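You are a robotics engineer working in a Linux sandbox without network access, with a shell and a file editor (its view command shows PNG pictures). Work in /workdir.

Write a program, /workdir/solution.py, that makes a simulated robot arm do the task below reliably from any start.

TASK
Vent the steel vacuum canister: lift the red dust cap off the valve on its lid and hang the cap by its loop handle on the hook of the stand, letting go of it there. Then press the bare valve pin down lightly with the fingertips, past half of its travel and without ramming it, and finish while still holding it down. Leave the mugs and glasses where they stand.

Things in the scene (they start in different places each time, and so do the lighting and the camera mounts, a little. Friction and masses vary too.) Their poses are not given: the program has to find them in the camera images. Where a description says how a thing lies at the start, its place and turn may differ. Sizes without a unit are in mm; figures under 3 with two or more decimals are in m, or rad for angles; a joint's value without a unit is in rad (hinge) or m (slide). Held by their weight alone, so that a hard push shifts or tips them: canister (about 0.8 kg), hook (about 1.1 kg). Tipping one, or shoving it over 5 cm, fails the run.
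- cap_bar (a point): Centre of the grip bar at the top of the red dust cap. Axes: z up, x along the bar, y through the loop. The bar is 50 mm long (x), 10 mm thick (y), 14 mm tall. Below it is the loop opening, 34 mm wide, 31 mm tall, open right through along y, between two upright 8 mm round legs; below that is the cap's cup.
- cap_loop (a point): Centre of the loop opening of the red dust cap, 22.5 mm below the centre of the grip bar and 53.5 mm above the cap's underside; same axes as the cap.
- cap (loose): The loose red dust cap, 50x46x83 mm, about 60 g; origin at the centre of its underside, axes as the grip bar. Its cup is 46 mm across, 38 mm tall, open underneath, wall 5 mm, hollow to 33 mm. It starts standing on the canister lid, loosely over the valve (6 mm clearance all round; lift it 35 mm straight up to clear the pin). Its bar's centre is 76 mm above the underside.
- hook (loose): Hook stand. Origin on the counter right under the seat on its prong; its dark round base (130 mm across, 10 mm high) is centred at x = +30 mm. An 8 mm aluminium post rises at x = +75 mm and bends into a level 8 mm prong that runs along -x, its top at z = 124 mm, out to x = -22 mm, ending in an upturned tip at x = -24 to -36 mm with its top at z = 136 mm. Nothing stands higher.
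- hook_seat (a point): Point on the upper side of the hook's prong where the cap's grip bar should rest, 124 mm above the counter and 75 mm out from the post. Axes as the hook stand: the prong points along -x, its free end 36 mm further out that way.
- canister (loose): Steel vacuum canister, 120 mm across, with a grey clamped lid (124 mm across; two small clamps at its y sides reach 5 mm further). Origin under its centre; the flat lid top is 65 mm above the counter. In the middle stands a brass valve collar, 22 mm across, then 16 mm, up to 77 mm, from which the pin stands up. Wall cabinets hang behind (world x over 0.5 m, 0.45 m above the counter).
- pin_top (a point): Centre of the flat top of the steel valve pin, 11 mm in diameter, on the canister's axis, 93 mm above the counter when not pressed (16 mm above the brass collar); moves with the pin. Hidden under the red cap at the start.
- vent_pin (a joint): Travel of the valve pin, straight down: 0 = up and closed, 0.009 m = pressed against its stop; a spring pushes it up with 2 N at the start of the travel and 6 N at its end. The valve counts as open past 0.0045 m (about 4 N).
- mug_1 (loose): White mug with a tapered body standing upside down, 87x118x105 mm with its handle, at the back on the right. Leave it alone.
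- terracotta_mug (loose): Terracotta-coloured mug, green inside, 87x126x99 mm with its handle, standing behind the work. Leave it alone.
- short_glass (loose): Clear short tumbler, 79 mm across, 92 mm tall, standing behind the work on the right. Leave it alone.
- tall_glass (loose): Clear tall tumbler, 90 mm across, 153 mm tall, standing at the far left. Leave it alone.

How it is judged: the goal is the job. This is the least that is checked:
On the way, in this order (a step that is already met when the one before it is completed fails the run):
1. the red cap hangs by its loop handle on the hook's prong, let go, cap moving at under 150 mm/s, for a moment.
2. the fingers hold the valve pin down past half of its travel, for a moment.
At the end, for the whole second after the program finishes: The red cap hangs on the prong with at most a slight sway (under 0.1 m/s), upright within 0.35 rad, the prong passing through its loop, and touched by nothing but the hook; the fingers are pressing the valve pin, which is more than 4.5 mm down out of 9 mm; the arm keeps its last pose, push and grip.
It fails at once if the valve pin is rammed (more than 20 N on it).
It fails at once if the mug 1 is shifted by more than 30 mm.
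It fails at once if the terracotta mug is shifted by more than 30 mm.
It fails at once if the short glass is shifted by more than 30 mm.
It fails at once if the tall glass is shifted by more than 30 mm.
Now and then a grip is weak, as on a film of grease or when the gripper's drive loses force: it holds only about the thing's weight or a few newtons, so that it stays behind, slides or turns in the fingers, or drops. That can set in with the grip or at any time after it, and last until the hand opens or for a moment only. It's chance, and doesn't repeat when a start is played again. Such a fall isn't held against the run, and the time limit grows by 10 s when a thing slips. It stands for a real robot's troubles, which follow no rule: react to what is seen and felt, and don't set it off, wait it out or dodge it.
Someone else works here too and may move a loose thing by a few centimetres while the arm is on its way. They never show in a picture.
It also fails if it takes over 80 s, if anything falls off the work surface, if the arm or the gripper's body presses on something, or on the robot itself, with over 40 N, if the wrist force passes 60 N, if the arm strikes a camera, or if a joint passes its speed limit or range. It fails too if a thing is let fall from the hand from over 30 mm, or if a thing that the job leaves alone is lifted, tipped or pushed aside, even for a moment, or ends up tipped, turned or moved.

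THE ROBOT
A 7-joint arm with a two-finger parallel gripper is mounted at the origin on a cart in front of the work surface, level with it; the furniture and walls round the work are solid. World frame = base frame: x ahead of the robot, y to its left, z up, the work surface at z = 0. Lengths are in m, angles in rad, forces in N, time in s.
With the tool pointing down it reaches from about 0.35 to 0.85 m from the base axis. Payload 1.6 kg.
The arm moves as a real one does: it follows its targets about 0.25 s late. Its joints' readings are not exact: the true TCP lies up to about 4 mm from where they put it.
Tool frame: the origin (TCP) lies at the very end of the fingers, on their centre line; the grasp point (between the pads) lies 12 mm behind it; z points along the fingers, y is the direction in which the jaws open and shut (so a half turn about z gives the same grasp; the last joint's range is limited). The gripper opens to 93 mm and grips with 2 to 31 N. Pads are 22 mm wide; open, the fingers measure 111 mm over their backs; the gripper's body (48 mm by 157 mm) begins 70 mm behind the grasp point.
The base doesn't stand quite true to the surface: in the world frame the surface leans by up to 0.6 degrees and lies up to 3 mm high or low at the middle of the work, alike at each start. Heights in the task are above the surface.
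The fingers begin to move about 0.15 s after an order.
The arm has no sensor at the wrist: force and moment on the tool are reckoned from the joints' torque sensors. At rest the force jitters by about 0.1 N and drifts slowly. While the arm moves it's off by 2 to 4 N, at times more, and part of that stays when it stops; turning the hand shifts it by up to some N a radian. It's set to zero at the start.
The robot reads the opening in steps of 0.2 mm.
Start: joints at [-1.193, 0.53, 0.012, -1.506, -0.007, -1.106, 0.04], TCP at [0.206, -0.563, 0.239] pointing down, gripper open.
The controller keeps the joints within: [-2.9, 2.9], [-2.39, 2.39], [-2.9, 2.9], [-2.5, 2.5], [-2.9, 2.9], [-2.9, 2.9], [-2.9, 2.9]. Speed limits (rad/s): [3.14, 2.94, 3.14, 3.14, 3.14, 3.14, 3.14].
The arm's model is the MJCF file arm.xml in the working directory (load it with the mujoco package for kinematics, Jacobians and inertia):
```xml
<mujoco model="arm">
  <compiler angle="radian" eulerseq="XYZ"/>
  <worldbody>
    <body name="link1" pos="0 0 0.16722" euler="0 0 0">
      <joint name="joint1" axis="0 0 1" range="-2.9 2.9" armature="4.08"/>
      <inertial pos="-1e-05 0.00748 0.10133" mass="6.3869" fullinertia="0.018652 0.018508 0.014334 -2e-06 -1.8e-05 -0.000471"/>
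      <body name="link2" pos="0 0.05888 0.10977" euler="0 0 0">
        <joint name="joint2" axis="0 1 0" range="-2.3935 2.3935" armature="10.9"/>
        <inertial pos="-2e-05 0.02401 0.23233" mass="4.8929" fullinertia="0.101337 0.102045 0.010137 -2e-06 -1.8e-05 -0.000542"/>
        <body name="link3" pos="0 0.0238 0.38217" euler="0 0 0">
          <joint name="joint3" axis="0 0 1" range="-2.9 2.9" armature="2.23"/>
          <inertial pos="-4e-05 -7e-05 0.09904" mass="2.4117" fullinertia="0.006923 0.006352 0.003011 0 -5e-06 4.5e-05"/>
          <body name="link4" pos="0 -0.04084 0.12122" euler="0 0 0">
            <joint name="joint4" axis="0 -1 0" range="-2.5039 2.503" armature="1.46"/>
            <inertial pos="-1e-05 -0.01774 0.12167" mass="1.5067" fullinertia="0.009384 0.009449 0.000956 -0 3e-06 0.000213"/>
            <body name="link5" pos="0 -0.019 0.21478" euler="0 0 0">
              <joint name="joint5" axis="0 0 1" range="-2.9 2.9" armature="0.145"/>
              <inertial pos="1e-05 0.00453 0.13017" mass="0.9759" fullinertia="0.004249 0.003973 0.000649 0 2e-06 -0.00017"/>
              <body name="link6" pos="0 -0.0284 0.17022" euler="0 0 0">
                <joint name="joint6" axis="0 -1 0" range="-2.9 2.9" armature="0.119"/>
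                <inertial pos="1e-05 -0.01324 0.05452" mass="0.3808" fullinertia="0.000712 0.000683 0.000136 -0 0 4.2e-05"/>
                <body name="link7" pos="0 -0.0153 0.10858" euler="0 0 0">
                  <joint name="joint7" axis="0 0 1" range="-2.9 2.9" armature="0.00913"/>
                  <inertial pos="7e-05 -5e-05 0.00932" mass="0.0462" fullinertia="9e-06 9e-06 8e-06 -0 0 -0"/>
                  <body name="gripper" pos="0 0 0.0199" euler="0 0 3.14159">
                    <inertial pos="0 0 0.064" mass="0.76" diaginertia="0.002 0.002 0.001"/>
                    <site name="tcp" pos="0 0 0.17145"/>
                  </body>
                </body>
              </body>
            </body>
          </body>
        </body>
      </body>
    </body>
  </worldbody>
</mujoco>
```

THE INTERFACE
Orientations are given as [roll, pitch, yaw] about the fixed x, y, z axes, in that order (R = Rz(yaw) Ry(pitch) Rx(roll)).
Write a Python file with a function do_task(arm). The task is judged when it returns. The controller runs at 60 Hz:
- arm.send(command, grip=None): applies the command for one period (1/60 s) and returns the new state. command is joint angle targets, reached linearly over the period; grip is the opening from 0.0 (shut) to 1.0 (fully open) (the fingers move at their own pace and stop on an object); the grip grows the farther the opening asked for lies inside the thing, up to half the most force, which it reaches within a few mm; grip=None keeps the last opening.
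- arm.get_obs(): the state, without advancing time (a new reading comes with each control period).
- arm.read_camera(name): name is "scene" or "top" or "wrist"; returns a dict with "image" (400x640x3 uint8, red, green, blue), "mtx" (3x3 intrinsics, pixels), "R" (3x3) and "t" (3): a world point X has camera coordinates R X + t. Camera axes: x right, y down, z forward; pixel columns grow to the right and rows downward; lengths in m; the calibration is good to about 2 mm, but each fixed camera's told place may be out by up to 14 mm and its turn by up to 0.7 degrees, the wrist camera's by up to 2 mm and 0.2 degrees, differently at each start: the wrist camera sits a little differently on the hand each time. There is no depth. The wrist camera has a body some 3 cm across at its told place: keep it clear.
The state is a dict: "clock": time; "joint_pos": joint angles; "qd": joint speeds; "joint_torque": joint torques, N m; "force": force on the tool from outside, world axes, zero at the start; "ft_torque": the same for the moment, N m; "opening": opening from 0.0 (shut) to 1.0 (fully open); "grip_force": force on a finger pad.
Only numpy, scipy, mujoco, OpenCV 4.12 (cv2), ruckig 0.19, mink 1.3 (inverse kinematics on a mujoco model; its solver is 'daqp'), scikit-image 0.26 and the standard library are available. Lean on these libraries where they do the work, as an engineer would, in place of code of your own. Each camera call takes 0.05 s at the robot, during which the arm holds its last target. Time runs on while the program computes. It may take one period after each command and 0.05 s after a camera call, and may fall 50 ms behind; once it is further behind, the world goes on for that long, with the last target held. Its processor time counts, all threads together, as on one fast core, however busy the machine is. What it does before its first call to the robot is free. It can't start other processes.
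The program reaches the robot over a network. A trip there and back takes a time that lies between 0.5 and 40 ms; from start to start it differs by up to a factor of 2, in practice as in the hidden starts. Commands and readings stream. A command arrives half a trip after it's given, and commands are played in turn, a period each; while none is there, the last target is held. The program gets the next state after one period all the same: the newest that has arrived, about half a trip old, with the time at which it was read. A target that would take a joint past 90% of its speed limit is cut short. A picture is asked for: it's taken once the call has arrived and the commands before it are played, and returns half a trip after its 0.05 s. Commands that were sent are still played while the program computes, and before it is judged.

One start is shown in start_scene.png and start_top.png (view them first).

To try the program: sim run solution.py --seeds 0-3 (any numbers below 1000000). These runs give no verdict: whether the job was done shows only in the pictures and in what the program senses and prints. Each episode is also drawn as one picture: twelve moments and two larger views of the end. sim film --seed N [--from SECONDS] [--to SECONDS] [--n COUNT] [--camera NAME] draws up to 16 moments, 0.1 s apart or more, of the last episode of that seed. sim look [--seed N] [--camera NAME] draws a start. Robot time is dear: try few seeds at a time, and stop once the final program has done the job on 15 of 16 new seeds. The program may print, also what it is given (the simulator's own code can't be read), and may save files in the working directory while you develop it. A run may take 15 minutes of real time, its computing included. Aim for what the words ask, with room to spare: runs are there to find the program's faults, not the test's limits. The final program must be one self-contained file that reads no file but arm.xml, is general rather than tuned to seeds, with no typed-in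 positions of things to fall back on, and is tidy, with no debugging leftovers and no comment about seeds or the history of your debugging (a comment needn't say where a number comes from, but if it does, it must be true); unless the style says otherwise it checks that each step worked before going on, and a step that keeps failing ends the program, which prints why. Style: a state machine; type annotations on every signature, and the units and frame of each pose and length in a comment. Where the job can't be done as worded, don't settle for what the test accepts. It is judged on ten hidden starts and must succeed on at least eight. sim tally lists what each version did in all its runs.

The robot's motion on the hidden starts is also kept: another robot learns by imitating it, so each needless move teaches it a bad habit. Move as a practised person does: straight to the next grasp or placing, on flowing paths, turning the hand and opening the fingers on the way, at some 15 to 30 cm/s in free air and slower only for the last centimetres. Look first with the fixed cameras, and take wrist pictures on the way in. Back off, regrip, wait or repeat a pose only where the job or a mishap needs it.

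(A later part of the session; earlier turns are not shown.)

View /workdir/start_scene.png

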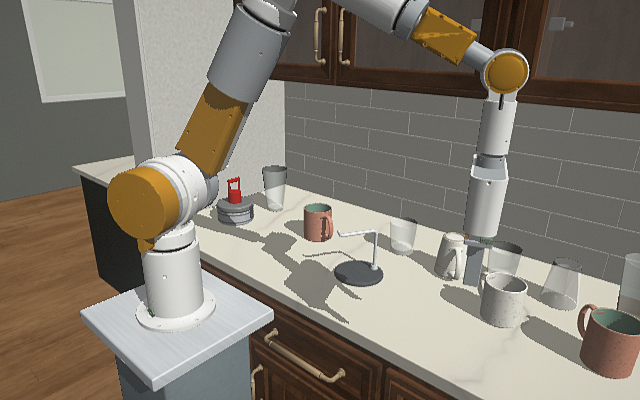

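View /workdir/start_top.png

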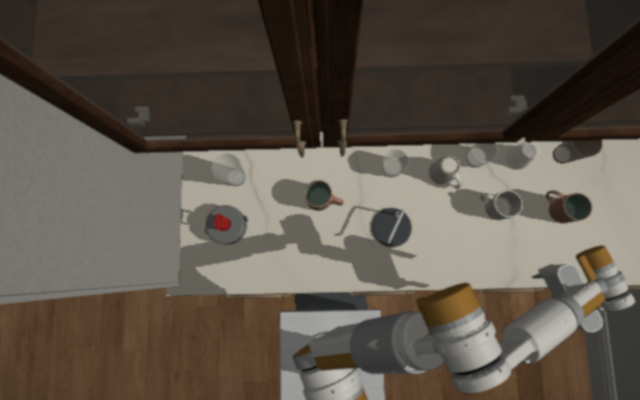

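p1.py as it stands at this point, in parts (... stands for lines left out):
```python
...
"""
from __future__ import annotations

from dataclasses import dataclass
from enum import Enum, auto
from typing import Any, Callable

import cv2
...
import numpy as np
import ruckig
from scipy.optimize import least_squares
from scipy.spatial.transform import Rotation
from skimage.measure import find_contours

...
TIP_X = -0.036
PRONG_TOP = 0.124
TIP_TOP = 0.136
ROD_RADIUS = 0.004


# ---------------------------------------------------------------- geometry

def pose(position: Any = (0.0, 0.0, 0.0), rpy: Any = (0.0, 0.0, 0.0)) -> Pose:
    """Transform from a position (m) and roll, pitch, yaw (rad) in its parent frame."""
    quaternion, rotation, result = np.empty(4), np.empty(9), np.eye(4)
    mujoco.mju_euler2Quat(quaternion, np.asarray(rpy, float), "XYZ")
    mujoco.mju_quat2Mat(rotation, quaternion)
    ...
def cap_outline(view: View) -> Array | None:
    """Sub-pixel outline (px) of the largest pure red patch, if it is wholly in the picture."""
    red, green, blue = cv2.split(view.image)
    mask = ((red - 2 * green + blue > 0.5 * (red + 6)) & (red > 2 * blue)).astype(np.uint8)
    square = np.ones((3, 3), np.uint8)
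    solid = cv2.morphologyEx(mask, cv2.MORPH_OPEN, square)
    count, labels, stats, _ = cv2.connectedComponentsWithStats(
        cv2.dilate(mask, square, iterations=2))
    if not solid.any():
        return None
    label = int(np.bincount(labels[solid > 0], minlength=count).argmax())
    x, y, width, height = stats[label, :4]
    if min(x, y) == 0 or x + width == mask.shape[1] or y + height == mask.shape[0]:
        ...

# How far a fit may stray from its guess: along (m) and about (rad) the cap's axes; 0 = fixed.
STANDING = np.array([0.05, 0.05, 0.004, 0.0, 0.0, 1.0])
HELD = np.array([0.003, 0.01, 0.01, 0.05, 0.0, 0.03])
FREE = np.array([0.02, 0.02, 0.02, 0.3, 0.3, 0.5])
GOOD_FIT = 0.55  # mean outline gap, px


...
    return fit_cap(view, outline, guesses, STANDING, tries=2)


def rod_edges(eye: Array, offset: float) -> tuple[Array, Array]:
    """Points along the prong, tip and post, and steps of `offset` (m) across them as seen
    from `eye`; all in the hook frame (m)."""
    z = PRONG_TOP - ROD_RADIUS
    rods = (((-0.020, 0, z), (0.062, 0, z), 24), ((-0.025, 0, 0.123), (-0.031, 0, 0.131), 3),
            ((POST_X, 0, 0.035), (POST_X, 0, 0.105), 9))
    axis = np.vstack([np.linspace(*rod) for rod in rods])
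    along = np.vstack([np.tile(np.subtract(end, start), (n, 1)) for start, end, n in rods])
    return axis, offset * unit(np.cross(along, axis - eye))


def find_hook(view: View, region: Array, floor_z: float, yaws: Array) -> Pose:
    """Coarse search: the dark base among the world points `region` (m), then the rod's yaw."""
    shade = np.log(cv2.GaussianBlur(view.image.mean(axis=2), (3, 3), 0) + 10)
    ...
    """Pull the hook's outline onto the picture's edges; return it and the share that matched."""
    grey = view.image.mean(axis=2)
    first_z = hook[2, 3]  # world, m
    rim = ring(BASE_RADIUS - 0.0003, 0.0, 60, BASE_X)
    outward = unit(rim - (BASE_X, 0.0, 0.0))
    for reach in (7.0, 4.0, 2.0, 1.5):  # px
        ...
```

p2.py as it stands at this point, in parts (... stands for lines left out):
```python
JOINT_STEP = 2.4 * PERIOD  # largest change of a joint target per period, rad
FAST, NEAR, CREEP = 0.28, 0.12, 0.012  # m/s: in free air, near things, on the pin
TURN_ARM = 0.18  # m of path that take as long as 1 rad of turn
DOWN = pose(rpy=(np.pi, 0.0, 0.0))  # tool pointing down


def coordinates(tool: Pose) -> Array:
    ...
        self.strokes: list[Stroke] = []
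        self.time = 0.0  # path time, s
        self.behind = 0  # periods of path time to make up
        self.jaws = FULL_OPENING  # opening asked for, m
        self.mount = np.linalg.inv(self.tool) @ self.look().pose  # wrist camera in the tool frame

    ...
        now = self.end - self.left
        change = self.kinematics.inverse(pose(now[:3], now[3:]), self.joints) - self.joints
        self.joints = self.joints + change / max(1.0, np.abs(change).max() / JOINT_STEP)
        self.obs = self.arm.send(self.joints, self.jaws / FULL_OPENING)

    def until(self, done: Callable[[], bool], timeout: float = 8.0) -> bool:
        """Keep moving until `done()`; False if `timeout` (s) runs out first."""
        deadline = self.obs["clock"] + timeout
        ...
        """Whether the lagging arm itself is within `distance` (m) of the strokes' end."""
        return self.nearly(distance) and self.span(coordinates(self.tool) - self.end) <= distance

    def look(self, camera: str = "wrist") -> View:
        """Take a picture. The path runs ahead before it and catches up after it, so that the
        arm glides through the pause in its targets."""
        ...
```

```bash
cd /workdir; python - <<'E'
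s=open('p1.py').read()
s=s.replace('''    mask = ((red - 2 * green + blue > 0.5 * (red + 6)) & (red > 2 * blue)).astype(np.uint8)
''','''    excess = red - green
    mask = ((excess > 0.35 * red + 3) & (np.abs(green - blue) < 0.12 * excess + 2)).astype(np.uint8)
''')
s=s.replace("label = int(np.bincount(labels[solid > 0], minlength=count).argmax())","label = int(np.bincount(labels[solid > 0], excess[solid > 0] ** 2, count).argmax())")
s=s.replace("GOOD_FIT = 0.55  # mean outline gap, px","GOOD_FIT = 0.7  # mean outline gap, px")
s=s.replace("ring(BASE_RADIUS - 0.0003","ring(BASE_RADIUS - 0.0005")
s=s.replace("HELD = np.array([0.003, 0.01, 0.01, 0.05, 0.0, 0.03])","HELD = np.array([0.003, 0.02, 0.02, 0.1, 0.0, 0.03])")
s=s.replace("from dataclasses import","from collections import deque\nfrom dataclasses import").replace("from typing import Any, Callable","from itertools import product\nfrom typing import Any, Callable")
s=s.replace('''def rod_edges(''','''def see_fallen_cap(view: View, outline: Array, floor_z: float) -> tuple[Pose, float]:
    """Fit a cap that stands, leans or lies on a floor at about world z `floor_z` (m)."""
    lying = [pose(rpy=(0, np.pi / 2, yaw)) @ pose(rpy=(0, 0, np.pi / 2 + roll))
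             for yaw in np.arange(24) * np.pi / 12 for roll in (-1.0, -0.5, 0.0, 0.5, 1.0)]
    standing = see_standing_cap(view, outline, floor_z)
    if standing[1] < 0.6 * GOOD_FIT and abs(standing[0][2, 3] - floor_z) < 0.015:
        return standing
    guesses = cap_guesses(view, outline, floor_z + CUP_RADIUS, lying)
    return min(fit_cap(view, outline, guesses, FREE, tries=4),
               fit_cap(view, outline, [standing[0]], FREE), key=lambda fit: fit[1])


def rod_edges(''',1)
s=s.replace('''def find_hook(''','''def off_the_prong(view: View, outline: Array, hook: Pose) -> Array:
    """The outline (px) without the points where the prong may cover the cap."""
    axis = place(hook, HOOK_RODS[HOOK_RODS[:, 0] < POST_X - 0.01])
    width = (ROD_RADIUS + 0.002) * view.intrinsics[0, 0] / np.linalg.norm(axis - view.eye, axis=1)
    return outline[(cdist(outline, view.project(axis)) > width).all(axis=1)]


def find_hook(''',1)
s=s.replace('''ROD_RADIUS = 0.004
''','''ROD_RADIUS = 0.004
PRONG_Z = PRONG_TOP - ROD_RADIUS
HOOK_RODS = np.vstack([  # points on the axes of the tip, prong and post, hook frame, m
    np.linspace((TIP_X + ROD_RADIUS, 0, TIP_TOP - ROD_RADIUS), (-0.022, 0, PRONG_Z), 5),
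    np.linspace((-0.022, 0, PRONG_Z), (POST_X, 0, PRONG_Z), 30),
    np.linspace((POST_X, 0, PRONG_Z), (POST_X, 0, BASE_HEIGHT), 20)])
MUG_HEIGHT = 0.105
''',1)
s=s.replace('''    z = PRONG_TOP - ROD_RADIUS
    rods = (((-0.020, 0, z), (0.062, 0, z), 24), ((-0.025, 0, 0.123), (-0.031, 0, 0.131), 3),
''','''    rods = (((-0.020, 0, PRONG_Z), (0.062, 0, PRONG_Z), 24),
            ((-0.025, 0, 0.123), (-0.031, 0, 0.131), 3),
''')
s=s.replace("from scipy.spatial.transform","from scipy.spatial.distance import cdist\nfrom scipy.spatial.transform")
s+='''

def see_mug(view: View, region: Array) -> Array:
    """Those of the world x, y points `region` (m) at which terracotta shows at a mug's height."""
    points = np.c_[region, np.full(len(region), 0.8 * MUG_HEIGHT)]
    red, green, blue = sample(view.image, view.project(points)[None])[0].T
    return region[(red - green > 0.17 * red) & (green - blue > 0.2 * (red - green))]
'''
open('p1.py','w').write(s)
s=open('p2.py').read()
s=s.replace('''        self.jaws = FULL''','''        self.forces = deque([self.obs["force"]], maxlen=15)  # the last quarter second, world, N
        self.jaws = FULL''')
s=s.replace('''self.jaws / FULL_OPENING)
''','''self.jaws / FULL_OPENING)
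        self.forces.append(self.obs["force"])
''')
s=s.replace('''    def look(self, c''','''    def bumped(self, force: float) -> bool:
        """Whether the force on the tool has just changed by more than `force` (N)."""
        return bool(np.linalg.norm(np.subtract(self.forces[-1], self.forces[0])) > force)

    def wait(self, duration: float) -> None:
        self.until(lambda: False, duration)

    def can_follow(self, tools: list[Pose]) -> bool:
        """Whether the joints can take the tool smoothly through these poses."""
        joints, start = self.joints, self.end
        for end in map(coordinates, tools):
            for now in np.linspace(start, end, 2 + int(self.span(end - start) / 0.015))[1:]:
                tool = pose(now[:3], now[3:])
                before, joints = joints, self.kinematics.inverse(tool, joints)
                if (np.abs(joints - before).max() > 0.22
                        or np.abs(self.kinematics.forward(joints) - tool).max() > 0.002):
                    return False
            start = end
        return True

    def spheres(self, gap: float) -> Array:
        """Spheres (tool frame x, y, z, radius; m) that fill the hand with the jaws `gap` apart."""
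        fingers = [(x, side * (gap / 2 + 0.003 - 0.07 * z), z, 0.005 - 0.05 * z)
                   for x, side, z in product((-0.006, 0.006), (-1, 1), -np.arange(0.005, 0.08, 0.01))]
        body = [(0.0, y, z, 0.026)
                for y, z in product(np.linspace(-0.057, 0.057, 5), (-0.098, -0.125, -0.15))]
        wrist = [(0.0, 0.0, -0.20, 0.05), (0.0, 0.0, -0.25, 0.05), (0.0, 0.0, -0.30, 0.07)]
        return np.array([*fingers, *body, *wrist, (*self.mount[:3, 3], 0.025)])

    def look(self, c''')
s=s.replace("DOWN = pose(rpy=(np.pi, 0.0, 0.0))  # tool pointing down\n","")
open('p2.py','w').write(s)
E
cat > p3.py <<'E'


# ---------------------------------------------------------------- the job

COUNTER = ((0.38, 0.0), (0.18, 0.46))  # centre and half size of the work area, world x, y, m
BASE_KEEP_OUT = 0.15  # radius about the robot's base axis, m
GRIP_HEIGHT = 0.050  # fingertips on the handle, cap frame z, m
PALM = 0.082  # from the fingertips to the gripper's body, m
OPEN, SQUEEZE = 0.074, 0.035  # jaw openings round the cap and to grip it, m
CARRY_HEIGHT = 0.145  # cap's underside above the counter, m
VIEW_HEIGHT = 0.19  # fingertips above the counter when looking for a dropped cap, m
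FRONT_X = -0.075  # where the cap comes down in front of the tip, hook frame, m
THREAD_Z = (TIP_TOP + PRONG_Z - ROD_RADIUS) / 2 - LOOP_CENTRE  # cap's underside, hook frame, m
HUNG_Z = PRONG_TOP - BAR_UNDERSIDE  # underside of the hanging cap, hook frame, m
PRESS_DEPTH = 0.0068  # pin travel, midway between "open" and its stop, m
FIRM = 11.0  # least pad force of a sound grip, N
MAX_VISITS = 7  # to any one state


class State(Enum):
    SURVEY = auto()
    REACH = auto()
    GRIP = auto()
    CARRY = auto()
    THREAD = auto()
    RELEASE = auto()
    SEEK_VALVE = auto()
    PRESS = auto()
    DONE = auto()
    # Only after a mishap:
    CHECK_GRIP = auto()
    SET_DOWN = auto()
    FIND_CAP = auto()
    STAND_UP = auto()


class GiveUp(Exception):
    """The job cannot go on; the message says why."""


class Job:
    """The state machine: each state is a method that returns the next state."""

    def __init__(self, arm: Any) -> None:
        self.hand = Hand(arm)
        self.cap = np.eye(4)  # where the cap was last seen out of the hand
        self.held = np.eye(4)  # the cap in the tool frame
        self.hook = np.eye(4)
        self.lid = np.zeros(3)  # centre of the lid's top, world, m
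        self.mug = np.zeros((0, 2))  # points on the terracotta mug, world x, y, m
        self.trouble = "none"

    def run(self) -> None:
        state, visits = State.SURVEY, dict.fromkeys(State, 0)
        while state is not State.DONE:
            visits[state] += 1
            if visits[state] > MAX_VISITS:
                raise GiveUp(f"{state.name} keeps failing; last trouble: {self.trouble}")
            state = getattr(self, state.name.lower())()

    def mishap(self, trouble: str, state: State) -> State:
        self.trouble = trouble
        print(f"{self.hand.obs['clock']:.1f} s: {trouble}; going to {state.name}")
        return state

    # ---- sensing

    def look_at_cap(self) -> bool:
        """Update the free cap from a wrist picture; False if it is not seen well."""
        view = self.hand.look()
        outline = cap_outline(view)
        if outline is None:
            return False
        outline = off_the_prong(view, outline, self.hook)
        if lean(self.cap) < 0.1:
            cap, misfit = see_standing_cap(view, outline, self.cap[2, 3])
        else:
            cap, misfit = fit_cap(view, outline, [self.cap], FREE)
        if misfit < GOOD_FIT:
            self.cap = cap
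        return misfit < GOOD_FIT

    def slip_in(self, view: View) -> float:
        """Update the held cap from a wrist picture; return how far (m) its loop or cup has
        shifted in the fingers, infinite if it is not seen there."""
        outline, tool = cap_outline(view), self.hand.tool_in(view)
        if outline is None:
            return np.inf
        outline = off_the_prong(view, outline, self.hook)
        cap, misfit = fit_cap(view, outline, [tool @ self.held], HELD)
        if misfit > GOOD_FIT:
            guesses = [tool @ self.held @ pose((0, 0, CAP_HEIGHT - slide), (turn, 0, 0))
                       @ pose((0, 0, -CAP_HEIGHT))
                       for slide, turn in product((0, 0.01, 0.02), (-0.5, -0.25, 0, 0.25, 0.5))]
            cap, misfit = fit_cap(view, outline, guesses, HELD, tries=2)
        if misfit > GOOD_FIT:
            return np.inf
        before, self.held = self.held, np.linalg.inv(tool) @ cap
        marks = [(0, 0, CUP_HEIGHT), (0, 0, BAR_UNDERSIDE)]
        return float(np.linalg.norm(place(before, marks) - place(self.held, marks), axis=1).max())

    def look_at_hook(self, view: View) -> bool:
        hook = see_hook(view, self.hook)
        if hook is not None:
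            self.hook = hook
        return hook is not None

    def look_at_valve(self) -> bool:
        lid = see_valve(self.hand.look(), self.lid)
        if lid is not None:
            self.lid = lid
        return lid is not None

    def holding(self) -> bool:
        """Whether something as wide as the cap is between the closed jaws."""
        return 0.043 < self.hand.opening < 0.054

    def firm(self) -> bool:
        return self.holding() and self.hand.obs["grip_force"] > FIRM

    def on_prong(self, cap: Pose) -> bool:
        """Whether the prong passes through the loop of a cap at this pose."""
        x, y, z = place(np.linalg.inv(cap) @ self.hook, HOOK_RODS).T
        return bool(np.any((np.abs(x) < 0.017) & (np.abs(y) < 0.004)
                           & (z > CUP_HEIGHT) & (z < BAR_UNDERSIDE + 0.003)))

    # ---- free space

    def counter_z(self, xy: Array) -> float:
        """World z (m) of the counter, from its height at the hook and at the canister."""
        way = self.lid[:2] - self.hook[:2, 3]
        share = np.clip((xy - self.hook[:2, 3]) @ way / (way @ way), 0.0, 1.0)
        return float((1 - share) * self.hook[2, 3] + share * (self.lid[2] - LID_HEIGHT))

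    def room(self, points: Array) -> Array:
        """Distance (m) from each world point to the nearest thing or the work area's limits."""
        xy, z = points[:, :2], points[:, 2]
        from_pin = np.linalg.norm(xy - self.lid[:2], axis=1)
        from_base = np.linalg.norm(xy - place(self.hook, (BASE_X, 0, 0))[:2], axis=1)
        back, left = np.add(*COUNTER)
        return np.min([
            np.maximum(from_pin - LID_RADIUS, z - self.lid[2]),
            np.maximum(from_pin - 0.011, z - self.lid[2] - PIN_ABOVE_LID),
            np.maximum(from_base - BASE_RADIUS, z - self.hook[2, 3] - BASE_HEIGHT),
            cdist(points, place(self.hook, HOOK_RODS)).min(axis=1) - ROD_RADIUS,
            np.maximum(cdist(xy, self.mug).min(axis=1, initial=1.0) - 0.015, z - MUG_HEIGHT),
            back - xy[:, 0], left - xy[:, 1], np.linalg.norm(xy, axis=1) - BASE_KEEP_OUT], axis=0)

    def hand_room(self, tool: Pose, gap: float) -> float:
        """Least distance (m) from the hand at `tool`, jaws `gap` (m) apart, to anything."""
        spheres = self.hand.spheres(gap)
        centres = place(tool, spheres[:, :3])
        over_counter = centres[:, 2] - self.counter_z(tool[:2, 3])
        return float((np.minimum(self.room(centres), over_counter + 0.005) - spheres[:, 3]).min())

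    def free_spots(self, near: Array) -> Array:
        """World points (m) on the counter with room to grasp the cap there, nearest first."""
        spots = grid(*COUNTER, 0.03)
        front = COUNTER[0][0] - COUNTER[1][0]
        roomy = self.room(np.c_[spots, np.full(len(spots), GRIP_HEIGHT)]) > 0.075
        spots = spots[roomy & (spots[:, 0] > front + 0.07) & (np.linalg.norm(spots, axis=1) > 0.33)]
        if not len(spots):
            raise GiveUp("no free place on the counter to stand the cap")
        spots = spots[np.argsort(np.linalg.norm(spots - near[:2], axis=1))]
        return np.c_[spots, [self.counter_z(spot) for spot in spots]]

    # ---- tool poses

    def on_handle(self, height: float) -> Pose:
        """Jaws across the bar's ends, fingertips at cap frame z `height` (m); of the two such
        grasps, the one that twists the wrist less."""
        grasps = [self.cap @ pose((0, 0, height), (np.pi, 0, side * np.pi / 2)) for side in (1, -1)]
        outward = np.arctan2(self.cap[1, 3], self.cap[0, 3])
        return min(grasps, key=lambda tool: abs(wrap(heading(tool) - outward))
                   + 0.3 * abs(wrap(heading(tool) - self.hand.end[5])))

    def on_cup(self, tilt: float, side: int) -> Pose:
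        """Jaws level across the cup of the lying cap, the hand leaning `tilt` (rad) towards the
        handle; `side` (+-1) picks between the two such grasps."""
        axis = np.arctan2(self.cap[1, 2], self.cap[0, 2])
        middle = pose(place(self.cap, (0, 0, CUP_HEIGHT / 2)), (np.pi, tilt, axis))
        return middle @ pose((0, 0, 0.007), (0, 0, 0 if side > 0 else np.pi))

    def at_hook(self, x: float, z: float) -> Pose:
        """Tool pose that holds the cap upright, its loop facing the prong, its underside at
        hook frame (x, 0, z) (m) and the camera on the post's side."""
        tools = [self.hook @ pose((x, 0, z), (0, 0, side * np.pi / 2)) @ np.linalg.inv(self.held)
                 for side in (1, -1)]
        return min(tools, key=lambda tool: abs(wrap(heading(tool) - heading(self.hook))))

    def over_pin(self, height: float) -> Pose:
        """Fingertips `height` (m) above the raised pin, the hand keeping its yaw."""
        return pose(self.lid + (0, 0, PIN_ABOVE_LID + height), (np.pi, 0, self.hand.end[5]))

    # ---- moves shared by states

    def rise_to(self, z: float) -> None:
        """Straight up to world z (m), if lower; returns in time to blend into the next move."""
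        hand = self.hand
        if hand.end[2] < z:
            hand.go(raised(hand.goal, z - hand.end[2]), 0.2)
            hand.until(lambda: hand.nearly(0.015))

    def back_off(self) -> None:
        """Stop, and take the target back to where the lagging arm is."""
        self.hand.halt()
        self.hand.go(self.hand.tool, FAST)

    def lift_cap(self, cap: Pose) -> None:
        """Start lifting the cap, now at `cap`, to carrying height, round the prong if under it."""
        hand = self.hand
        middle = place(cap, CAP_MIDDLE)
        rods = place(self.hook, HOOK_RODS)
        away = (middle - rods[cdist([middle[:2]], rods[:, :2]).argmin()]) * (1, 1, 0)
        if np.linalg.norm(away) < 0.06 and middle[2] < PRONG_Z:
            hand.go(raised(hand.goal, 0.014), NEAR)
            hand.until(lambda: hand.nearly(0.004))
            hand.go(pose(0.06 * unit(away) - away) @ hand.goal, NEAR)
            hand.until(lambda: hand.nearly(0.004))
            cap = raised(cap, 0.014)
        hand.go(raised(hand.goal, max(CARRY_HEIGHT + self.hook[2, 3] - cap[2, 3], 0.03)), 0.2)

    def open_jaws(self) -> None:
        self.hand.jaws = OPEN
        if not self.hand.until(lambda: self.hand.opening > 0.060, 3.0):
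            raise GiveUp("the jaws do not open")

    # ---- the states of the job

    def survey(self) -> State:
        """Find the cap, the hook and the mug with the fixed cameras."""
        top, scene = self.hand.look("top"), self.hand.look("scene")
        outline = cap_outline(top)
        if outline is None:
            return self.mishap("no red cap in the top picture", State.SURVEY)
        cap, _ = see_standing_cap(top, outline, LID_HEIGHT)
        self.lid = np.r_[cap[:2, 3], LID_HEIGHT]
        outline = cap_outline(scene)
        if outline is not None:  # the side view shows the bar's direction better
            from_side, misfit = see_standing_cap(scene, outline, LID_HEIGHT)
            if misfit < GOOD_FIT and apart(from_side, cap) < 0.06:
                cap = from_side
        self.cap = pose(self.lid, (0, 0, heading(cap)))
        region = grid(*COUNTER, 0.006)
        from_lid = np.linalg.norm(region - self.lid[:2], axis=1)
        self.hook = find_hook(top, region[from_lid > LID_RADIUS + 0.05], 0.0,
                              np.arange(-1.5, 1.5, 0.04))
        self.mug = see_mug(top, region[(from_lid > LID_RADIUS) & (region[:, 0] > COUNTER[0][0] - 0.1)])
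        return State.REACH

    def reach(self) -> State:
        """Come down round the handle, steering by wrist pictures."""
        hand = self.hand
        # With the cap low down, grip it higher so that the gripper's body stays above the hook.
        grip_height = max(GRIP_HEIGHT, self.hook[2, 3] + TIP_TOP + 0.008 - PALM - self.cap[2, 3])
        hover = CAP_HEIGHT + 0.055 + max(LID_HEIGHT - self.cap[2, 3] - 0.02, 0.0)  # cap frame z, m
        hand.go(self.on_handle(hover), FAST)
        hand.until(lambda: hand.nearly(0.04))
        hand.jaws = OPEN
        if not self.look_at_cap():
            hand.until(lambda: hand.nearly(0.004))
            if not self.look_at_cap():
                hand.until(lambda: hand.arrived(0.01))
                if not self.look_at_cap():
                    return self.mishap("the cap is not where it was", State.FIND_CAP)
        hand.go(self.on_handle(hover), FAST)
        hand.until(lambda: hand.nearly(0.035))
        hand.go(self.on_handle(grip_height), NEAR)
        for fingertips in (CAP_HEIGHT + 0.035, CAP_HEIGHT - 0.005):  # cap frame z, m
            hand.until(lambda: hand.bumped(9.0)
                       or place(np.linalg.inv(self.cap), hand.tool[:3, 3])[2] < fingertips, 2.0)
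            before = self.cap
            if hand.bumped(9.0) or not self.look_at_cap() or apart(before, self.cap) > 0.011:
                self.back_off()
                self.rise_to(self.cap[2, 3] + CAP_HEIGHT + 0.025)
                return self.mishap("the cap has moved", State.REACH)
            hand.go(self.on_handle(grip_height), NEAR)
        if self.trouble_free_cap():
            self.lid = self.cap[:3, 3].copy()
        return State.GRIP

    def trouble_free_cap(self) -> bool:
        return not self.gripped

    def grip(self) -> State:
        """Close on the handle and see that the cap comes up with the hand."""
        hand = self.hand
        hand.until(lambda: hand.arrived(0.003), 1.0)
        hand.jaws, self.gripped = SQUEEZE, True
        if not hand.until(self.firm, 1.0):
            self.open_jaws()
            if self.look_at_cap():
                hand.go(self.on_handle(place(np.linalg.inv(self.cap), hand.end[:3])[2]), NEAR)
                return self.mishap("no firm grip on the handle", State.GRIP)
            return self.mishap("the jaws missed the handle", State.FIND_CAP)
        self.held = np.linalg.inv(hand.tool) @ self.cap
        self.held[1, 3] = -self.held[1, 2] * BAR_UNDERSIDE  # the jaws have centred the bar
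        start_z = hand.tool[2, 3]
        self.lift_cap(self.cap)
        hand.until(lambda: hand.tool[2, 3] > start_z + 0.008 or not self.firm())
        if not self.firm() or self.slip_in(hand.look()) > 0.005:
            return self.mishap("the cap does not follow the hand", State.CHECK_GRIP)
        hand.until(lambda: hand.nearly(0.03))
        return State.CARRY

    def carry(self) -> State:
        """Bring the cap down in front of the hook's tip, watching both."""
        hand = self.hand

        def clear_to_descend() -> bool:
            way = np.linspace(hand.end[:3] - hand.left[:3], hand.end[:3], 8)
            x, y, _ = place(np.linalg.inv(self.hook), way).T
            return hand.nearly(0.003) or (hand.nearly(0.06)
                                          and np.hypot(np.minimum(x - TIP_X, 0), y).min() > 0.034)

        hand.go(self.at_hook(FRONT_X, CARRY_HEIGHT), FAST)
        for moment in (lambda: hand.nearly(0.09), clear_to_descend, lambda: hand.arrived(0.01)):
            hand.until(lambda: moment() or not self.firm())
            if not self.firm() or self.slip_in(view := hand.look()) > 0.003:
                return self.mishap("the cap slips", State.CHECK_GRIP)
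            if hook_seen := self.look_at_hook(view):
                hand.go(self.at_hook(FRONT_X, CARRY_HEIGHT), FAST)
                if clear_to_descend():
                    break
        if not hook_seen:
            top = hand.look("top")
            region = grid(place(self.hook, (BASE_X, 0, 0))[:2], (0.1, 0.1), 0.006)
            self.hook = find_hook(top, region, self.hook[2, 3], np.arange(-1.5, 1.5, 0.04))
            return self.mishap("the hook is not in sight", State.CARRY)
        hand.until(clear_to_descend)
        hand.go(self.at_hook(FRONT_X, THREAD_Z), 0.16)
        return State.THREAD

    def thread(self) -> State:
        """Pass the loop over the tip and lower the bar to just above the seat."""
        hand = self.hand
        # Each leg: when to start it (m left of the last), whether to look first, where to, speed.
        for left, look, (x, z), speed in ((0.022, True, (FRONT_X, THREAD_Z), NEAR),
                                          (0.004, False, (0.0, THREAD_Z), 0.1),
                                          (0.060, True, (0.0, THREAD_Z), NEAR),
                                          (0.008, False, (0.0, HUNG_Z + 0.001), 0.05)):
            hand.until(lambda: hand.nearly(left) or hand.bumped(6.0) or not self.firm())
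            before, blocked = self.hook, hand.bumped(6.0)
            if not self.firm() or (look and self.slip_in(view := hand.look()) > 0.003):
                return self.mishap("the cap slips", State.CHECK_GRIP)
            if blocked or (look and not self.look_at_hook(view)) or apart(before, self.hook) > 0.009:
                self.withdraw()
                return self.mishap("the hook has moved or is in the way", State.CARRY)
            hand.go(self.at_hook(x, z), speed)
        hand.until(lambda: hand.arrived(0.0025) or not self.holding(), 2.0)
        view = hand.look()
        if not (self.holding() and np.isfinite(self.slip_in(view))):
            return self.mishap("the cap slips", State.CHECK_GRIP)
        self.look_at_hook(view)
        if not self.on_prong(hand.tool @ self.held):
            self.withdraw()
            return self.mishap("the loop has missed the prong", State.CARRY)
        return State.RELEASE

    def withdraw(self) -> None:
        """Take the held cap back off the prong's line and up to carrying height."""
        hand = self.hand
        self.back_off()
        cap = hand.goal @ self.held
        x, _, z = place(np.linalg.inv(self.hook), cap[:3, 3])
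        if self.on_prong(cap) and z < THREAD_Z:
            hand.go(raised(hand.goal, THREAD_Z - z), NEAR)
            hand.until(lambda: hand.nearly(0.003))
        hand.go(pose(self.hook[:3, 0] * min(FRONT_X - x, 0.0)) @ hand.goal, NEAR)
        hand.until(lambda: hand.nearly(0.005))
        self.rise_to(hand.end[2] + CARRY_HEIGHT - max(z, THREAD_Z))

    def release(self) -> State:
        """Let go, rise off the handle and see that the cap hangs."""
        hand = self.hand
        self.cap = hand.tool @ self.held
        self.open_jaws()
        hand.go(raised(hand.goal, 0.07), 0.2)
        hand.until(lambda: hand.nearly(0.03))
        view = hand.look()
        outline = cap_outline(view)
        if outline is not None:
            outline = off_the_prong(view, outline, self.hook)
            cap, misfit = fit_cap(view, outline, [self.cap], FREE)
            if misfit < GOOD_FIT and self.on_prong(cap):
                hand.until(lambda: hand.nearly(0.02))
                return State.SEEK_VALVE
        return self.mishap("the cap is not seen hanging", State.FIND_CAP)

    def seek_valve(self) -> State:
        """Bring the shut fingers over the pin, steering by wrist pictures."""
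        hand = self.hand
        hand.go(self.over_pin(0.08), FAST)
        hand.until(lambda: hand.tool[2, 3] > self.hook[2, 3] + TIP_TOP + 0.015, 1.0)
        hand.jaws = 0.0
        for moment in (lambda: hand.nearly(0.05), lambda: hand.nearly(0.004),
                       lambda: hand.arrived(0.01)):
            hand.until(moment)
            if self.look_at_valve():
                break
        else:
            hand.go(raised(hand.goal, 0.05) @ pose(rpy=(0, 0, 0.4)), FAST)
            hand.until(lambda: hand.arrived(0.01))
            self.look_at_valve()
            return self.mishap("the valve is not in sight", State.SEEK_VALVE)
        hand.go(self.over_pin(0.08), FAST)
        hand.until(lambda: hand.nearly(0.045))
        hand.go(self.over_pin(0.006), NEAR)
        for height in (0.052, 0.02):  # fingertips above the pin, m
            hand.until(lambda: hand.tool[2, 3] < self.over_pin(height)[2, 3], 2.0)
            before = self.lid
            if not self.look_at_valve() or np.linalg.norm(self.lid - before) > 0.012:
                self.back_off()
                return self.mishap("the canister has moved", State.SEEK_VALVE)
            hand.go(self.over_pin(0.006), NEAR)
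        return State.PRESS

    def press(self) -> State:
        """Feel for the pin, then push it a set depth, short of its hard stop."""
        hand = self.hand
        hand.until(lambda: hand.nearly(0.002))
        free = np.mean(hand.forces, axis=0)[2]  # upward force before contact, N

        def push() -> float:
            """Force on the pin (N); the pads feel a little under half of it, without drift."""
            pad = hand.obs["grip_force"]
            return pad / 0.46 if pad > 0.2 else hand.obs["force"][2] - free - 3.0

        hand.go(self.over_pin(-0.010), CREEP)
        if hand.until(lambda: push() > 1.0, 2.0):
            depth = np.clip((push() - 2.0) / 4.0, 0.0, 0.5) * 0.009  # by the spring's law, m
            top = hand.tool[2, 3] + depth  # of the raised pin, world z, m
            hand.halt()
            hand.go(raised(hand.goal, top - PRESS_DEPTH - hand.end[2]), CREEP)
            hand.until(lambda: hand.arrived(0.0005) or push() > 7.5, 1.5)
            if push() > 7.5:  # on the stop already: ease off it
                hand.halt()
                hand.go(raised(hand.tool, 0.002), NEAR)
                hand.wait(0.6)
            hand.wait(0.15)
            if 4.2 < push() < 7.5 or (hand.obs["grip_force"] <= 0.2 and push() > 0.5):
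                return State.DONE
        self.back_off()
        self.rise_to(self.over_pin(0.04)[2, 3])
        return self.mishap("the pin is not felt giving way", State.SEEK_VALVE)

    # ---- the states after a mishap

    def check_grip(self) -> State:
        """Stop, and see whether the cap is lost, still sliding or held well again."""
        hand = self.hand
        hand.halt()
        slip = np.inf
        for _ in range(2):
            hand.wait(0.2)
            if not self.holding():
                return self.mishap("the cap is out of the hand", State.FIND_CAP)
            slip = self.slip_in(hand.look())
        cap = hand.tool @ self.held
        hook_x, hook_y, hook_z = place(np.linalg.inv(self.hook), cap[:3, 3])
        if self.on_prong(cap) and hook_x > -0.015:
            hand.go(self.at_hook(0.0, HUNG_Z + 0.001), 0.05)
            hand.until(lambda: hand.arrived(0.0025) or hand.bumped(6.0), 2.0)
            return State.RELEASE
        if abs(hook_y) < 0.05 and FRONT_X - 0.02 < hook_x < POST_X and HUNG_Z - 0.02 < hook_z < TIP_TOP:
            self.withdraw()
        bar_in_jaws = place(self.held, (0, 0, CAP_HEIGHT))[2] < -0.010
        if self.firm() and slip < 0.0015 and bar_in_jaws and lean(self.held) > np.pi - 0.4:
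            self.rise_to(CARRY_HEIGHT + self.hook[2, 3] + self.held[2, 3] - 0.005)
            return State.CARRY
        return self.mishap("the grip is weak", State.SET_DOWN)

    def set_down(self) -> State:
        """Stand the loosely held cap back where it was lifted from, or on a free spot."""
        hand = self.hand
        cap = hand.goal @ self.held
        if np.linalg.norm(cap[:2, 3] - self.cap[:2, 3]) < 0.006:
            spot = self.cap[:3, 3]
        else:
            spot = self.free_spots(cap[:3, 3])[0]
        standing = pose(spot, (0, 0, heading(cap)))
        for height, speed in ((max(cap[2, 3] - spot[2], 0.0), 0.2), (0.012, NEAR), (0.001, 0.04)):
            hand.go(raised(standing, height) @ np.linalg.inv(self.held), speed)
            hand.until(lambda: hand.nearly(0.008) or hand.bumped(9.0) or not self.holding())
            if hand.bumped(9.0) or not self.holding():
                self.back_off()
                break
            self.slip_in(hand.look())
        hand.until(lambda: hand.arrived(0.003), 1.0)
        self.cap = hand.tool @ self.held
        self.open_jaws()
        if self.look_at_cap() and lean(self.cap) < 0.1 and self.cap[2, 3] < spot[2] + 0.01:
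            return State.REACH
        return State.FIND_CAP

    def find_cap(self) -> State:
        """Find the cap wherever it has come to rest."""
        hand = self.hand
        hand.halt()
        self.open_jaws()
        self.rise_to(VIEW_HEIGHT - 0.015)
        hand.until(lambda: hand.arrived(0.02))
        for camera in ("wrist", "top", "scene"):
            view = hand.look(camera)
            if (outline := cap_outline(view)) is not None:
                break
        else:  # the arm may hide it: swing along the counter
            x, y = hand.end[:2]
            hand.go(pose((x, y - np.copysign(0.2, y), VIEW_HEIGHT), (np.pi, 0, 0)), FAST)
            hand.until(lambda: hand.arrived(0.02))
            return self.mishap("the cap is not in sight", State.FIND_CAP)

        where = view.on_plane(outline.mean(axis=0), LID_HEIGHT / 2)
        for _ in range(6):  # until it lies still under the camera
            if np.any(np.abs(where[:2] - COUNTER[0]) > np.add(COUNTER[1], 0.08)):
                raise GiveUp("the cap has left the work area")
            if np.linalg.norm(where[:2] - hand.end[:2]) > 0.03 or lean(hand.goal) < np.pi - 0.05:
                above = np.minimum(where[:2], np.add(*COUNTER) - 0.09)
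                hand.go(pose((*above, VIEW_HEIGHT), (np.pi, 0, hand.end[5])), FAST)
            hand.until(lambda: hand.arrived(0.004), 3.0)
            hand.wait(0.15)
            view = hand.look()
            if (outline := cap_outline(view)) is None:
                return self.mishap("the cap is not in sight", State.FIND_CAP)
            before, where = where, view.on_plane(outline.mean(axis=0), LID_HEIGHT / 2)
            if np.linalg.norm(where - before) < 0.003:
                break

        self.look_at_hook(view)
        outline = off_the_prong(view, outline, self.hook)
        floors = [self.counter_z(where[:2])]
        if np.linalg.norm(where[:2] - self.lid[:2]) < LID_RADIUS + 0.04:
            floors.append(self.lid[2])
        fits = [see_fallen_cap(view, outline, floor_z) for floor_z in floors]
        if np.linalg.norm(where[:2] - self.hook[:2, 3]) < 0.1:
            hung = [self.hook @ pose((x, 0, HUNG_Z), (0, 0, np.pi / 2))
                    for x in np.arange(-0.02, 0.06, 0.01)]
            fits.append(fit_cap(view, outline, hung, FREE))
        cap, misfit = min(fits, key=lambda fit: fit[1])
        if misfit > GOOD_FIT:
            hand.go(hand.goal @ pose(rpy=(0, 0, 0.6)), FAST)
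            hand.until(lambda: hand.nearly(0.0))
            return self.mishap("the cap's pose is unclear", State.FIND_CAP)
        self.cap = cap
        if self.on_prong(cap):
            return State.SEEK_VALVE
        return State.REACH if lean(cap) < 0.6 else State.STAND_UP

    def stand_up(self) -> State:
        """Take the lying cap by its cup with a leaning hand, turn it upright and stand it down."""
        hand = self.hand
        gap = 0.066  # m

        def hovering(tool: Pose) -> Pose:
            return raised(tool, max(VIEW_HEIGHT - 0.03 - tool[2, 3], 0.03))

        plans = []
        for tilt, side in product((0.6, 0.45, 0.3, 0.15), (1, -1)):
            grasp = self.on_cup(tilt, side)
            grasp_room = min(self.hand_room(raised(grasp, up), gap) for up in (0, 0.02, 0.05, 0.09))
            # The pitch at which the cap is nearly upright; it rights itself from there.
            pitch = side * (tilt - lean(self.cap) + 0.12)
            middle = place(np.linalg.inv(grasp) @ self.cap, (0, 0, CUP_HEIGHT / 2))  # tool frame, m
            for spot, yaw in product(self.free_spots(self.cap[:3, 3])[:24:3], np.arange(12) * np.pi / 6):
                stood = pose(spot + (0, 0, CUP_HEIGHT / 2 + 0.005), (np.pi, pitch, yaw)) @ pose(-middle)
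                effort = hand.span(coordinates(stood) - coordinates(grasp)) + 0.1 * abs(pitch)
                plans.append((effort - 30 * min(grasp_room, 0.008), grasp_room, tilt, side, stood))
        reachable: dict[tuple[float, int], bool] = {}
        for _, grasp_room, tilt, side, stood in sorted(plans, key=lambda plan: plan[0]):
            grasp = self.on_cup(tilt, side)
            if (tilt, side) not in reachable:
                reachable[tilt, side] = grasp_room > -0.003 and hand.can_follow([hovering(grasp), grasp])
            if (reachable[tilt, side]
                    and min(self.hand_room(raised(stood, up), OPEN) for up in (0, 0.05, 0.1)) > 0.008
                    and hand.can_follow([hovering(grasp), hovering(stood), stood])):
                break
        else:
            raise GiveUp("the fallen cap lies where the hand cannot stand it up")

        hand.jaws = gap
        hand.go(hovering(grasp), 0.18)
        hand.until(lambda: hand.nearly(0.02))
        hand.go(raised(grasp, 0.045), 0.15)
        hand.until(lambda: hand.arrived(0.02))
        before = self.cap
        if self.look_at_cap() and apart(before, self.cap) > 0.015:
            return self.mishap("the cap has rolled on", State.FIND_CAP)
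        hand.go(self.on_cup(tilt, side), 0.08)
        hand.until(lambda: hand.arrived(0.003) or hand.bumped(9.0), 3.0)
        if hand.bumped(9.0):
            self.back_off()
            return self.mishap("something is in the way of the fingers", State.FIND_CAP)
        hand.jaws = SQUEEZE
        if not hand.until(self.firm, 1.0):
            return self.mishap("no firm grip on the cup", State.FIND_CAP)
        self.lift_cap(self.cap)
        for tool, speed in ((hovering(stood), 0.16), (raised(stood, 0.012), 0.15), (stood, 0.03)):
            hand.until(lambda: hand.nearly(0.01) or not self.holding())
            if not self.holding():
                return self.mishap("the cap is out of the hand", State.FIND_CAP)
            hand.go(tool, speed)
        if hand.until(lambda: hand.arrived(0.002) or hand.bumped(6.0), 3.0) and hand.bumped(6.0):
            self.back_off()
        self.open_jaws()
        self.rise_to(VIEW_HEIGHT - 0.03)
        hand.go(pose((*stood[:2, 3], VIEW_HEIGHT), (np.pi, 0, hand.end[5])), 0.18)
        hand.until(lambda: hand.nearly(0.0))
        return State.FIND_CAP


def do_task(arm: Any) -> None:
    try:
        Job(arm).run()
    except GiveUp as reason:
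        print(f"Giving up: {reason}")
E
python - <<'E'
s=open('/workdir/p3.py').read()
s=s.replace('''        if self.trouble_free_cap():
            self.lid = self.cap[:3, 3].copy()
        return State.GRIP

    def trouble_free_cap(self) -> bool:
        return not self.gripped
''','''        if self.cap_on_valve:
            self.lid = self.cap[:3, 3].copy()
        return State.GRIP
''').replace("hand.jaws, self.gripped = SQUEEZE, True","hand.jaws, self.cap_on_valve = SQUEEZE, False").replace('''        self.trouble = "none"
''','''        self.cap_on_valve = True  # until it is first gripped, the cap marks the lid's centre
        self.trouble = "none"
''')
open('/workdir/p3.py','w').write(s)
E
sh mk.sh; sim run dev.py --seeds 2-5 --film
```

```text
seed 2: ran (16.95 s, 0.33 s of it while the program computed)
  peaks (forces smoothed over 0.04 s; joint_speed as a share of its limit): {'wrist_N': 6.42, 'joint_speed': 0.27}; upsets: ['hook was moved 19 mm at 7.6 s']
  printed:
    id 94dac3
    0.18 survey end tool [ 206.1 -563.2  238.3] cap [405.1 252.6  65. ] 3.055/0.000 held [0. 0. 0.] 0.000/0.000 hook [ 385.5 -214.2    0. ] -0.540/0.000 lid [405.1 252.6  65. ] pad 0.0
    4.45 reach end tool [392.9 247.6 128.8] cap [393.1 247.2  63.9] -0.077/0.000 held [0. 0. 0.] 0.000/0.000 hook [ 385.5 -214.2    0. ] -0.540/0.000 lid [393.1 247.2  63.9] pad 0.0
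    5.43 grip end tool [392.4 246.6 137.9] cap [393.1 247.2  63.9] -0.077/0.000 held [-0.4  0.7 50. ] 1.575/3.137 hook [ 385.5 -214.2    0. ] -0.540/0.000 lid [393.1 247.2  63.9] pad 15.5
    7.12 carry end tool [335.8 -92.5 195.2] cap [393.1 247.2  63.9] -0.077/0.000 held [-0.6  0.8 50.3] 1.570/3.137 hook [ 370.2 -217.6   -0.4] -0.510/0.000 lid [393.1 247.2  63.9] pad 15.5
    8.4 s: the hook has moved or is in the way; going to CARRY
    8.45 thread end tool [ 309.9 -178.3  164.2] cap [393.1 247.2  63.9] -0.077/0.000 held [-0.6  0.9 50.4] 1.571/3.137 hook [ 389.2 -223.     1. ] -0.536/0.000 lid [393.1 247.2  63.9] pad 15.5
    8.54 carry end tool [ 309.6 -177.6  169.9] cap [393.1 247.2  63.9] -0.077/0.000 held [-0.6  0.9 50.4] 1.570/3.138 hook [ 389.7 -222.9    2. ] -0.533/0.000 lid [393.1 247.2  63.9] pad 15.5
    10.74 thread end tool [ 390.6 -222.4  108.8] cap [393.1 247.2  63.9] -0.077/0.000 held [-0.3  0.9 50.5] 1.577/3.140 hook [ 390.6 -222.7    2. ] -0.543/0.000 lid [393.1 247.2  63.9] pad 15.5
    11.47 release end tool [ 389.6 -222.   125.1] cap [ 390.  -223.1   58.3] -2.113/0.003 held [-0.3  0.9 50.5] 1.577/3.140 hook [ 390.6 -222.7    2. ] -0.543/0.000 lid [393.1 247.2  63.9] pad 0.0
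    14.19 seek_valve end tool [390.4 249.3 105.4] cap [ 390.  -223.1   58.3] -2.113/0.003 held [-0.3  0.9 50.5] 1.577/3.140 hook [ 390.6 -222.7    2. ] -0.543/0.000 lid [390.3 249.3  63.9] pad 0.0
    15.64 press end tool [390.4 249.3  87. ] cap [ 390.  -223.1   58.3] -2.113/0.003 held [-0.3  0.9 50.5] 1.577/3.140 hook [ 390.6 -222.7    2. ] -0.543/0.000 lid [390.3 249.3  63.9] pad 2.3
seed 3: ran (15.02 s, 0.16 s of it while the program computed)
  peaks (forces smoothed over 0.04 s; joint_speed as a share of its limit): {'wrist_N': 6.51, 'joint_speed': 0.28}; upsets: ['hook was moved 25 mm at 5.5 s']
  printed:
    id 398153
    0.19 survey end tool [ 206.1 -563.2  238.3] cap [ 437.3 -203.9   65. ] -0.065/0.000 held [0. 0. 0.] 0.000/0.000 hook [455.8 245.8   0. ] -0.420/0.000 lid [ 437.3 -203.9   65. ] pad 0.0
    3.21 reach end tool [ 436.4 -188.7  134. ] cap [ 436.6 -188.7   68.8] -0.083/0.000 held [0. 0. 0.] 0.000/0.000 hook [455.8 245.8   0. ] -0.420/0.000 lid [ 436.6 -188.7   68.8] pad 0.0
    4.24 grip end tool [ 435.8 -188.5  144.3] cap [ 436.6 -188.7   68.8] -0.083/0.000 held [-0.1  0.9 51.7] -1.568/3.136 hook [455.8 245.8   0. ] -0.420/0.000 lid [ 436.6 -188.7   68.8] pad 15.5
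    6.41 carry end tool [384.5 274.6 196.6] cap [ 436.6 -188.7   68.8] -0.083/0.000 held [-0.2  1.  51.9] -1.567/3.136 hook [442.1 281.   -0.7] -0.413/0.000 lid [ 436.6 -188.7   68.8] pad 15.5
    8.57 thread end tool [440.6 281.7 107.1] cap [ 436.6 -188.7   68.8] -0.083/0.000 held [-0.   0.9 51.8] -1.568/3.135 hook [442.1 280.9  -0.7] -0.417/0.000 lid [ 436.6 -188.7   68.8] pad 15.5
    9.32 release end tool [439.9 280.9 123.4] cap [439.9 281.1  55.3] 1.159/0.001 held [-0.   0.9 51.8] -1.568/3.135 hook [442.1 280.9  -0.7] -0.417/0.000 lid [ 436.6 -188.7   68.8] pad 0.0
    12.09 seek_valve end tool [ 436.1 -188.4  108.8] cap [439.9 281.1  55.3] 1.159/0.001 held [-0.   0.9 51.8] -1.568/3.135 hook [442.1 280.9  -0.7] -0.417/0.000 lid [ 437.3 -190.    68.8] pad 0.0
    13.71 press end tool [ 437.4 -190.1   89.7] cap [439.9 281.1  55.3] 1.159/0.001 held [-0.   0.9 51.8] -1.568/3.135 hook [442.1 280.9  -0.7] -0.417/0.000 lid [ 437.3 -190.    68.8] pad 2.3
seed 4: ran (15.59 s, 0.16 s of it while the program computed)
  peaks (forces smoothed over 0.04 s; joint_speed as a share of its limit): {'wrist_N': 6.19, 'joint_speed': 0.25}
  printed:
    id f51398
    0.20 survey end tool [ 206.1 -563.2  238.3] cap [421.7 176.3  65. ] 2.762/0.000 held [0. 0. 0.] 0.000/0.000 hook [ 364.6 -320.3    0. ] -0.420/0.000 lid [421.7 176.3  65. ] pad 0.0
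    4.22 reach end tool [431.3 175.3 128. ] cap [431.2 175.6  62.8] 2.760/0.000 held [0. 0. 0.] 0.000/0.000 hook [ 364.6 -320.3    0. ] -0.420/0.000 lid [431.2 175.6  62.8] pad 0.0
    5.24 grip end tool [430.5 175.2 138.3] cap [431.2 175.6  62.8] 2.760/0.000 held [-0.4  0.6 50.5] -1.569/3.135 hook [ 364.6 -320.3    0. ] -0.420/0.000 lid [431.2 175.6  62.8] pad 15.5
    7.15 carry end tool [ 318.6 -210.9  195.1] cap [431.2 175.6  62.8] 2.760/0.000 held [-0.4  0.6 50.2] -1.567/3.138 hook [ 381.1 -328.2    1.3] -0.386/0.000 lid [431.2 175.6  62.8] pad 15.5
    9.30 thread end tool [ 381.7 -327.2  108.6] cap [431.2 175.6  62.8] 2.760/0.000 held [-0.4  0.7 50.6] -1.566/3.138 hook [ 382.2 -327.4    1.6] -0.396/0.000 lid [431.2 175.6  62.8] pad 15.5
    10.05 release end tool [ 380.8 -326.4  124.6] cap [ 381.2 -327.8   57.9] 1.184/0.001 held [-0.4  0.7 50.6] -1.566/3.138 hook [ 382.2 -327.4    1.6] -0.396/0.000 lid [431.2 175.6  62.8] pad 0.0
    12.93 seek_valve end tool [430.6 175.2 104.6] cap [ 381.2 -327.8   57.9] 1.184/0.001 held [-0.4  0.7 50.6] -1.566/3.138 hook [ 382.2 -327.4    1.6] -0.396/0.000 lid [430.5 175.5  62.8] pad 0.0
    14.28 press end tool [430.6 175.5  87.3] cap [ 381.2 -327.8   57.9] 1.184/0.001 held [-0.4  0.7 50.6] -1.566/3.138 hook [ 382.2 -327.4    1.6] -0.396/0.000 lid [430.5 175.5  62.8] pad 2.3
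seed 5: ran (14.17 s, 0.15 s of it while the program computed)
  peaks (forces smoothed over 0.04 s; joint_speed as a share of its limit): {'wrist_N': 7.65, 'joint_speed': 0.35}
  printed:
    id 63af45
    0.19 survey end tool [ 206.1 -563.2  238.3] cap [ 300.1 -289.    65. ] 2.956/0.000 held [0. 0. 0.] 0.000/0.000 hook [382.3 177.4   0. ] -0.540/0.000 lid [ 300.1 -289.    65. ] pad 0.0
    2.48 reach end tool [ 304.4 -289.9  134.3] cap [ 304.3 -290.    68.7] 2.951/0.000 held [0. 0. 0.] 0.000/0.000 hook [382.3 177.4   0. ] -0.540/0.000 lid [ 304.3 -290.    68.7] pad 0.0
    3.52 grip end tool [ 303.6 -289.4  144.1] cap [ 304.3 -290.    68.7] 2.951/0.000 held [-0.   1.4 51.6] 1.571/3.135 hook [382.3 177.4   0. ] -0.540/0.000 lid [ 304.3 -290.    68.7] pad 15.5
    5.69 carry end tool [318.3 176.2 196.3] cap [ 304.3 -290.    68.7] 2.951/0.000 held [-0.1  1.4 51.6] 1.573/3.137 hook [383.3 181.4  -1.5] -0.548/0.000 lid [ 304.3 -290.    68.7] pad 15.5
    7.84 thread end tool [382.2 182.9 106.3] cap [ 304.3 -290.    68.7] 2.951/0.000 held [-0.1  1.4 51.7] 1.570/3.134 hook [383.1 181.9  -1.6] -0.557/0.000 lid [ 304.3 -290.    68.7] pad 15.5
    8.59 release end tool [381.4 182.2 122.7] cap [381.1 182.   54.6] -2.125/0.001 held [-0.1  1.4 51.7] 1.570/3.134 hook [383.1 181.9  -1.6] -0.557/0.000 lid [ 304.3 -290.    68.7] pad 0.0
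    11.39 seek_valve end tool [ 305.3 -289.6  108.8] cap [381.1 182.   54.6] -2.125/0.001 held [-0.1  1.4 51.7] 1.570/3.134 hook [383.1 181.9  -1.6] -0.557/0.000 lid [ 306.2 -291.4   68.7] pad 0.0
    12.86 press end tool [ 306.3 -291.5   91.3] cap [381.1 182.   54.6] -2.125/0.001 held [-0.1  1.4 51.7] 1.570/3.134 hook [383.1 181.9  -1.6] -0.557/0.000 lid [ 306.2 -291.4   68.7] pad 2.3
seed 2 drawn, picture: /workdir/pics/film_23_2.png
seed 3 drawn, picture: /workdir/pics/film_23_3.png
seed 4 drawn, picture: /workdir/pics/film_23_4.png
seed 5 drawn, picture: /workdir/pics/film_23_5.png
4 run
```

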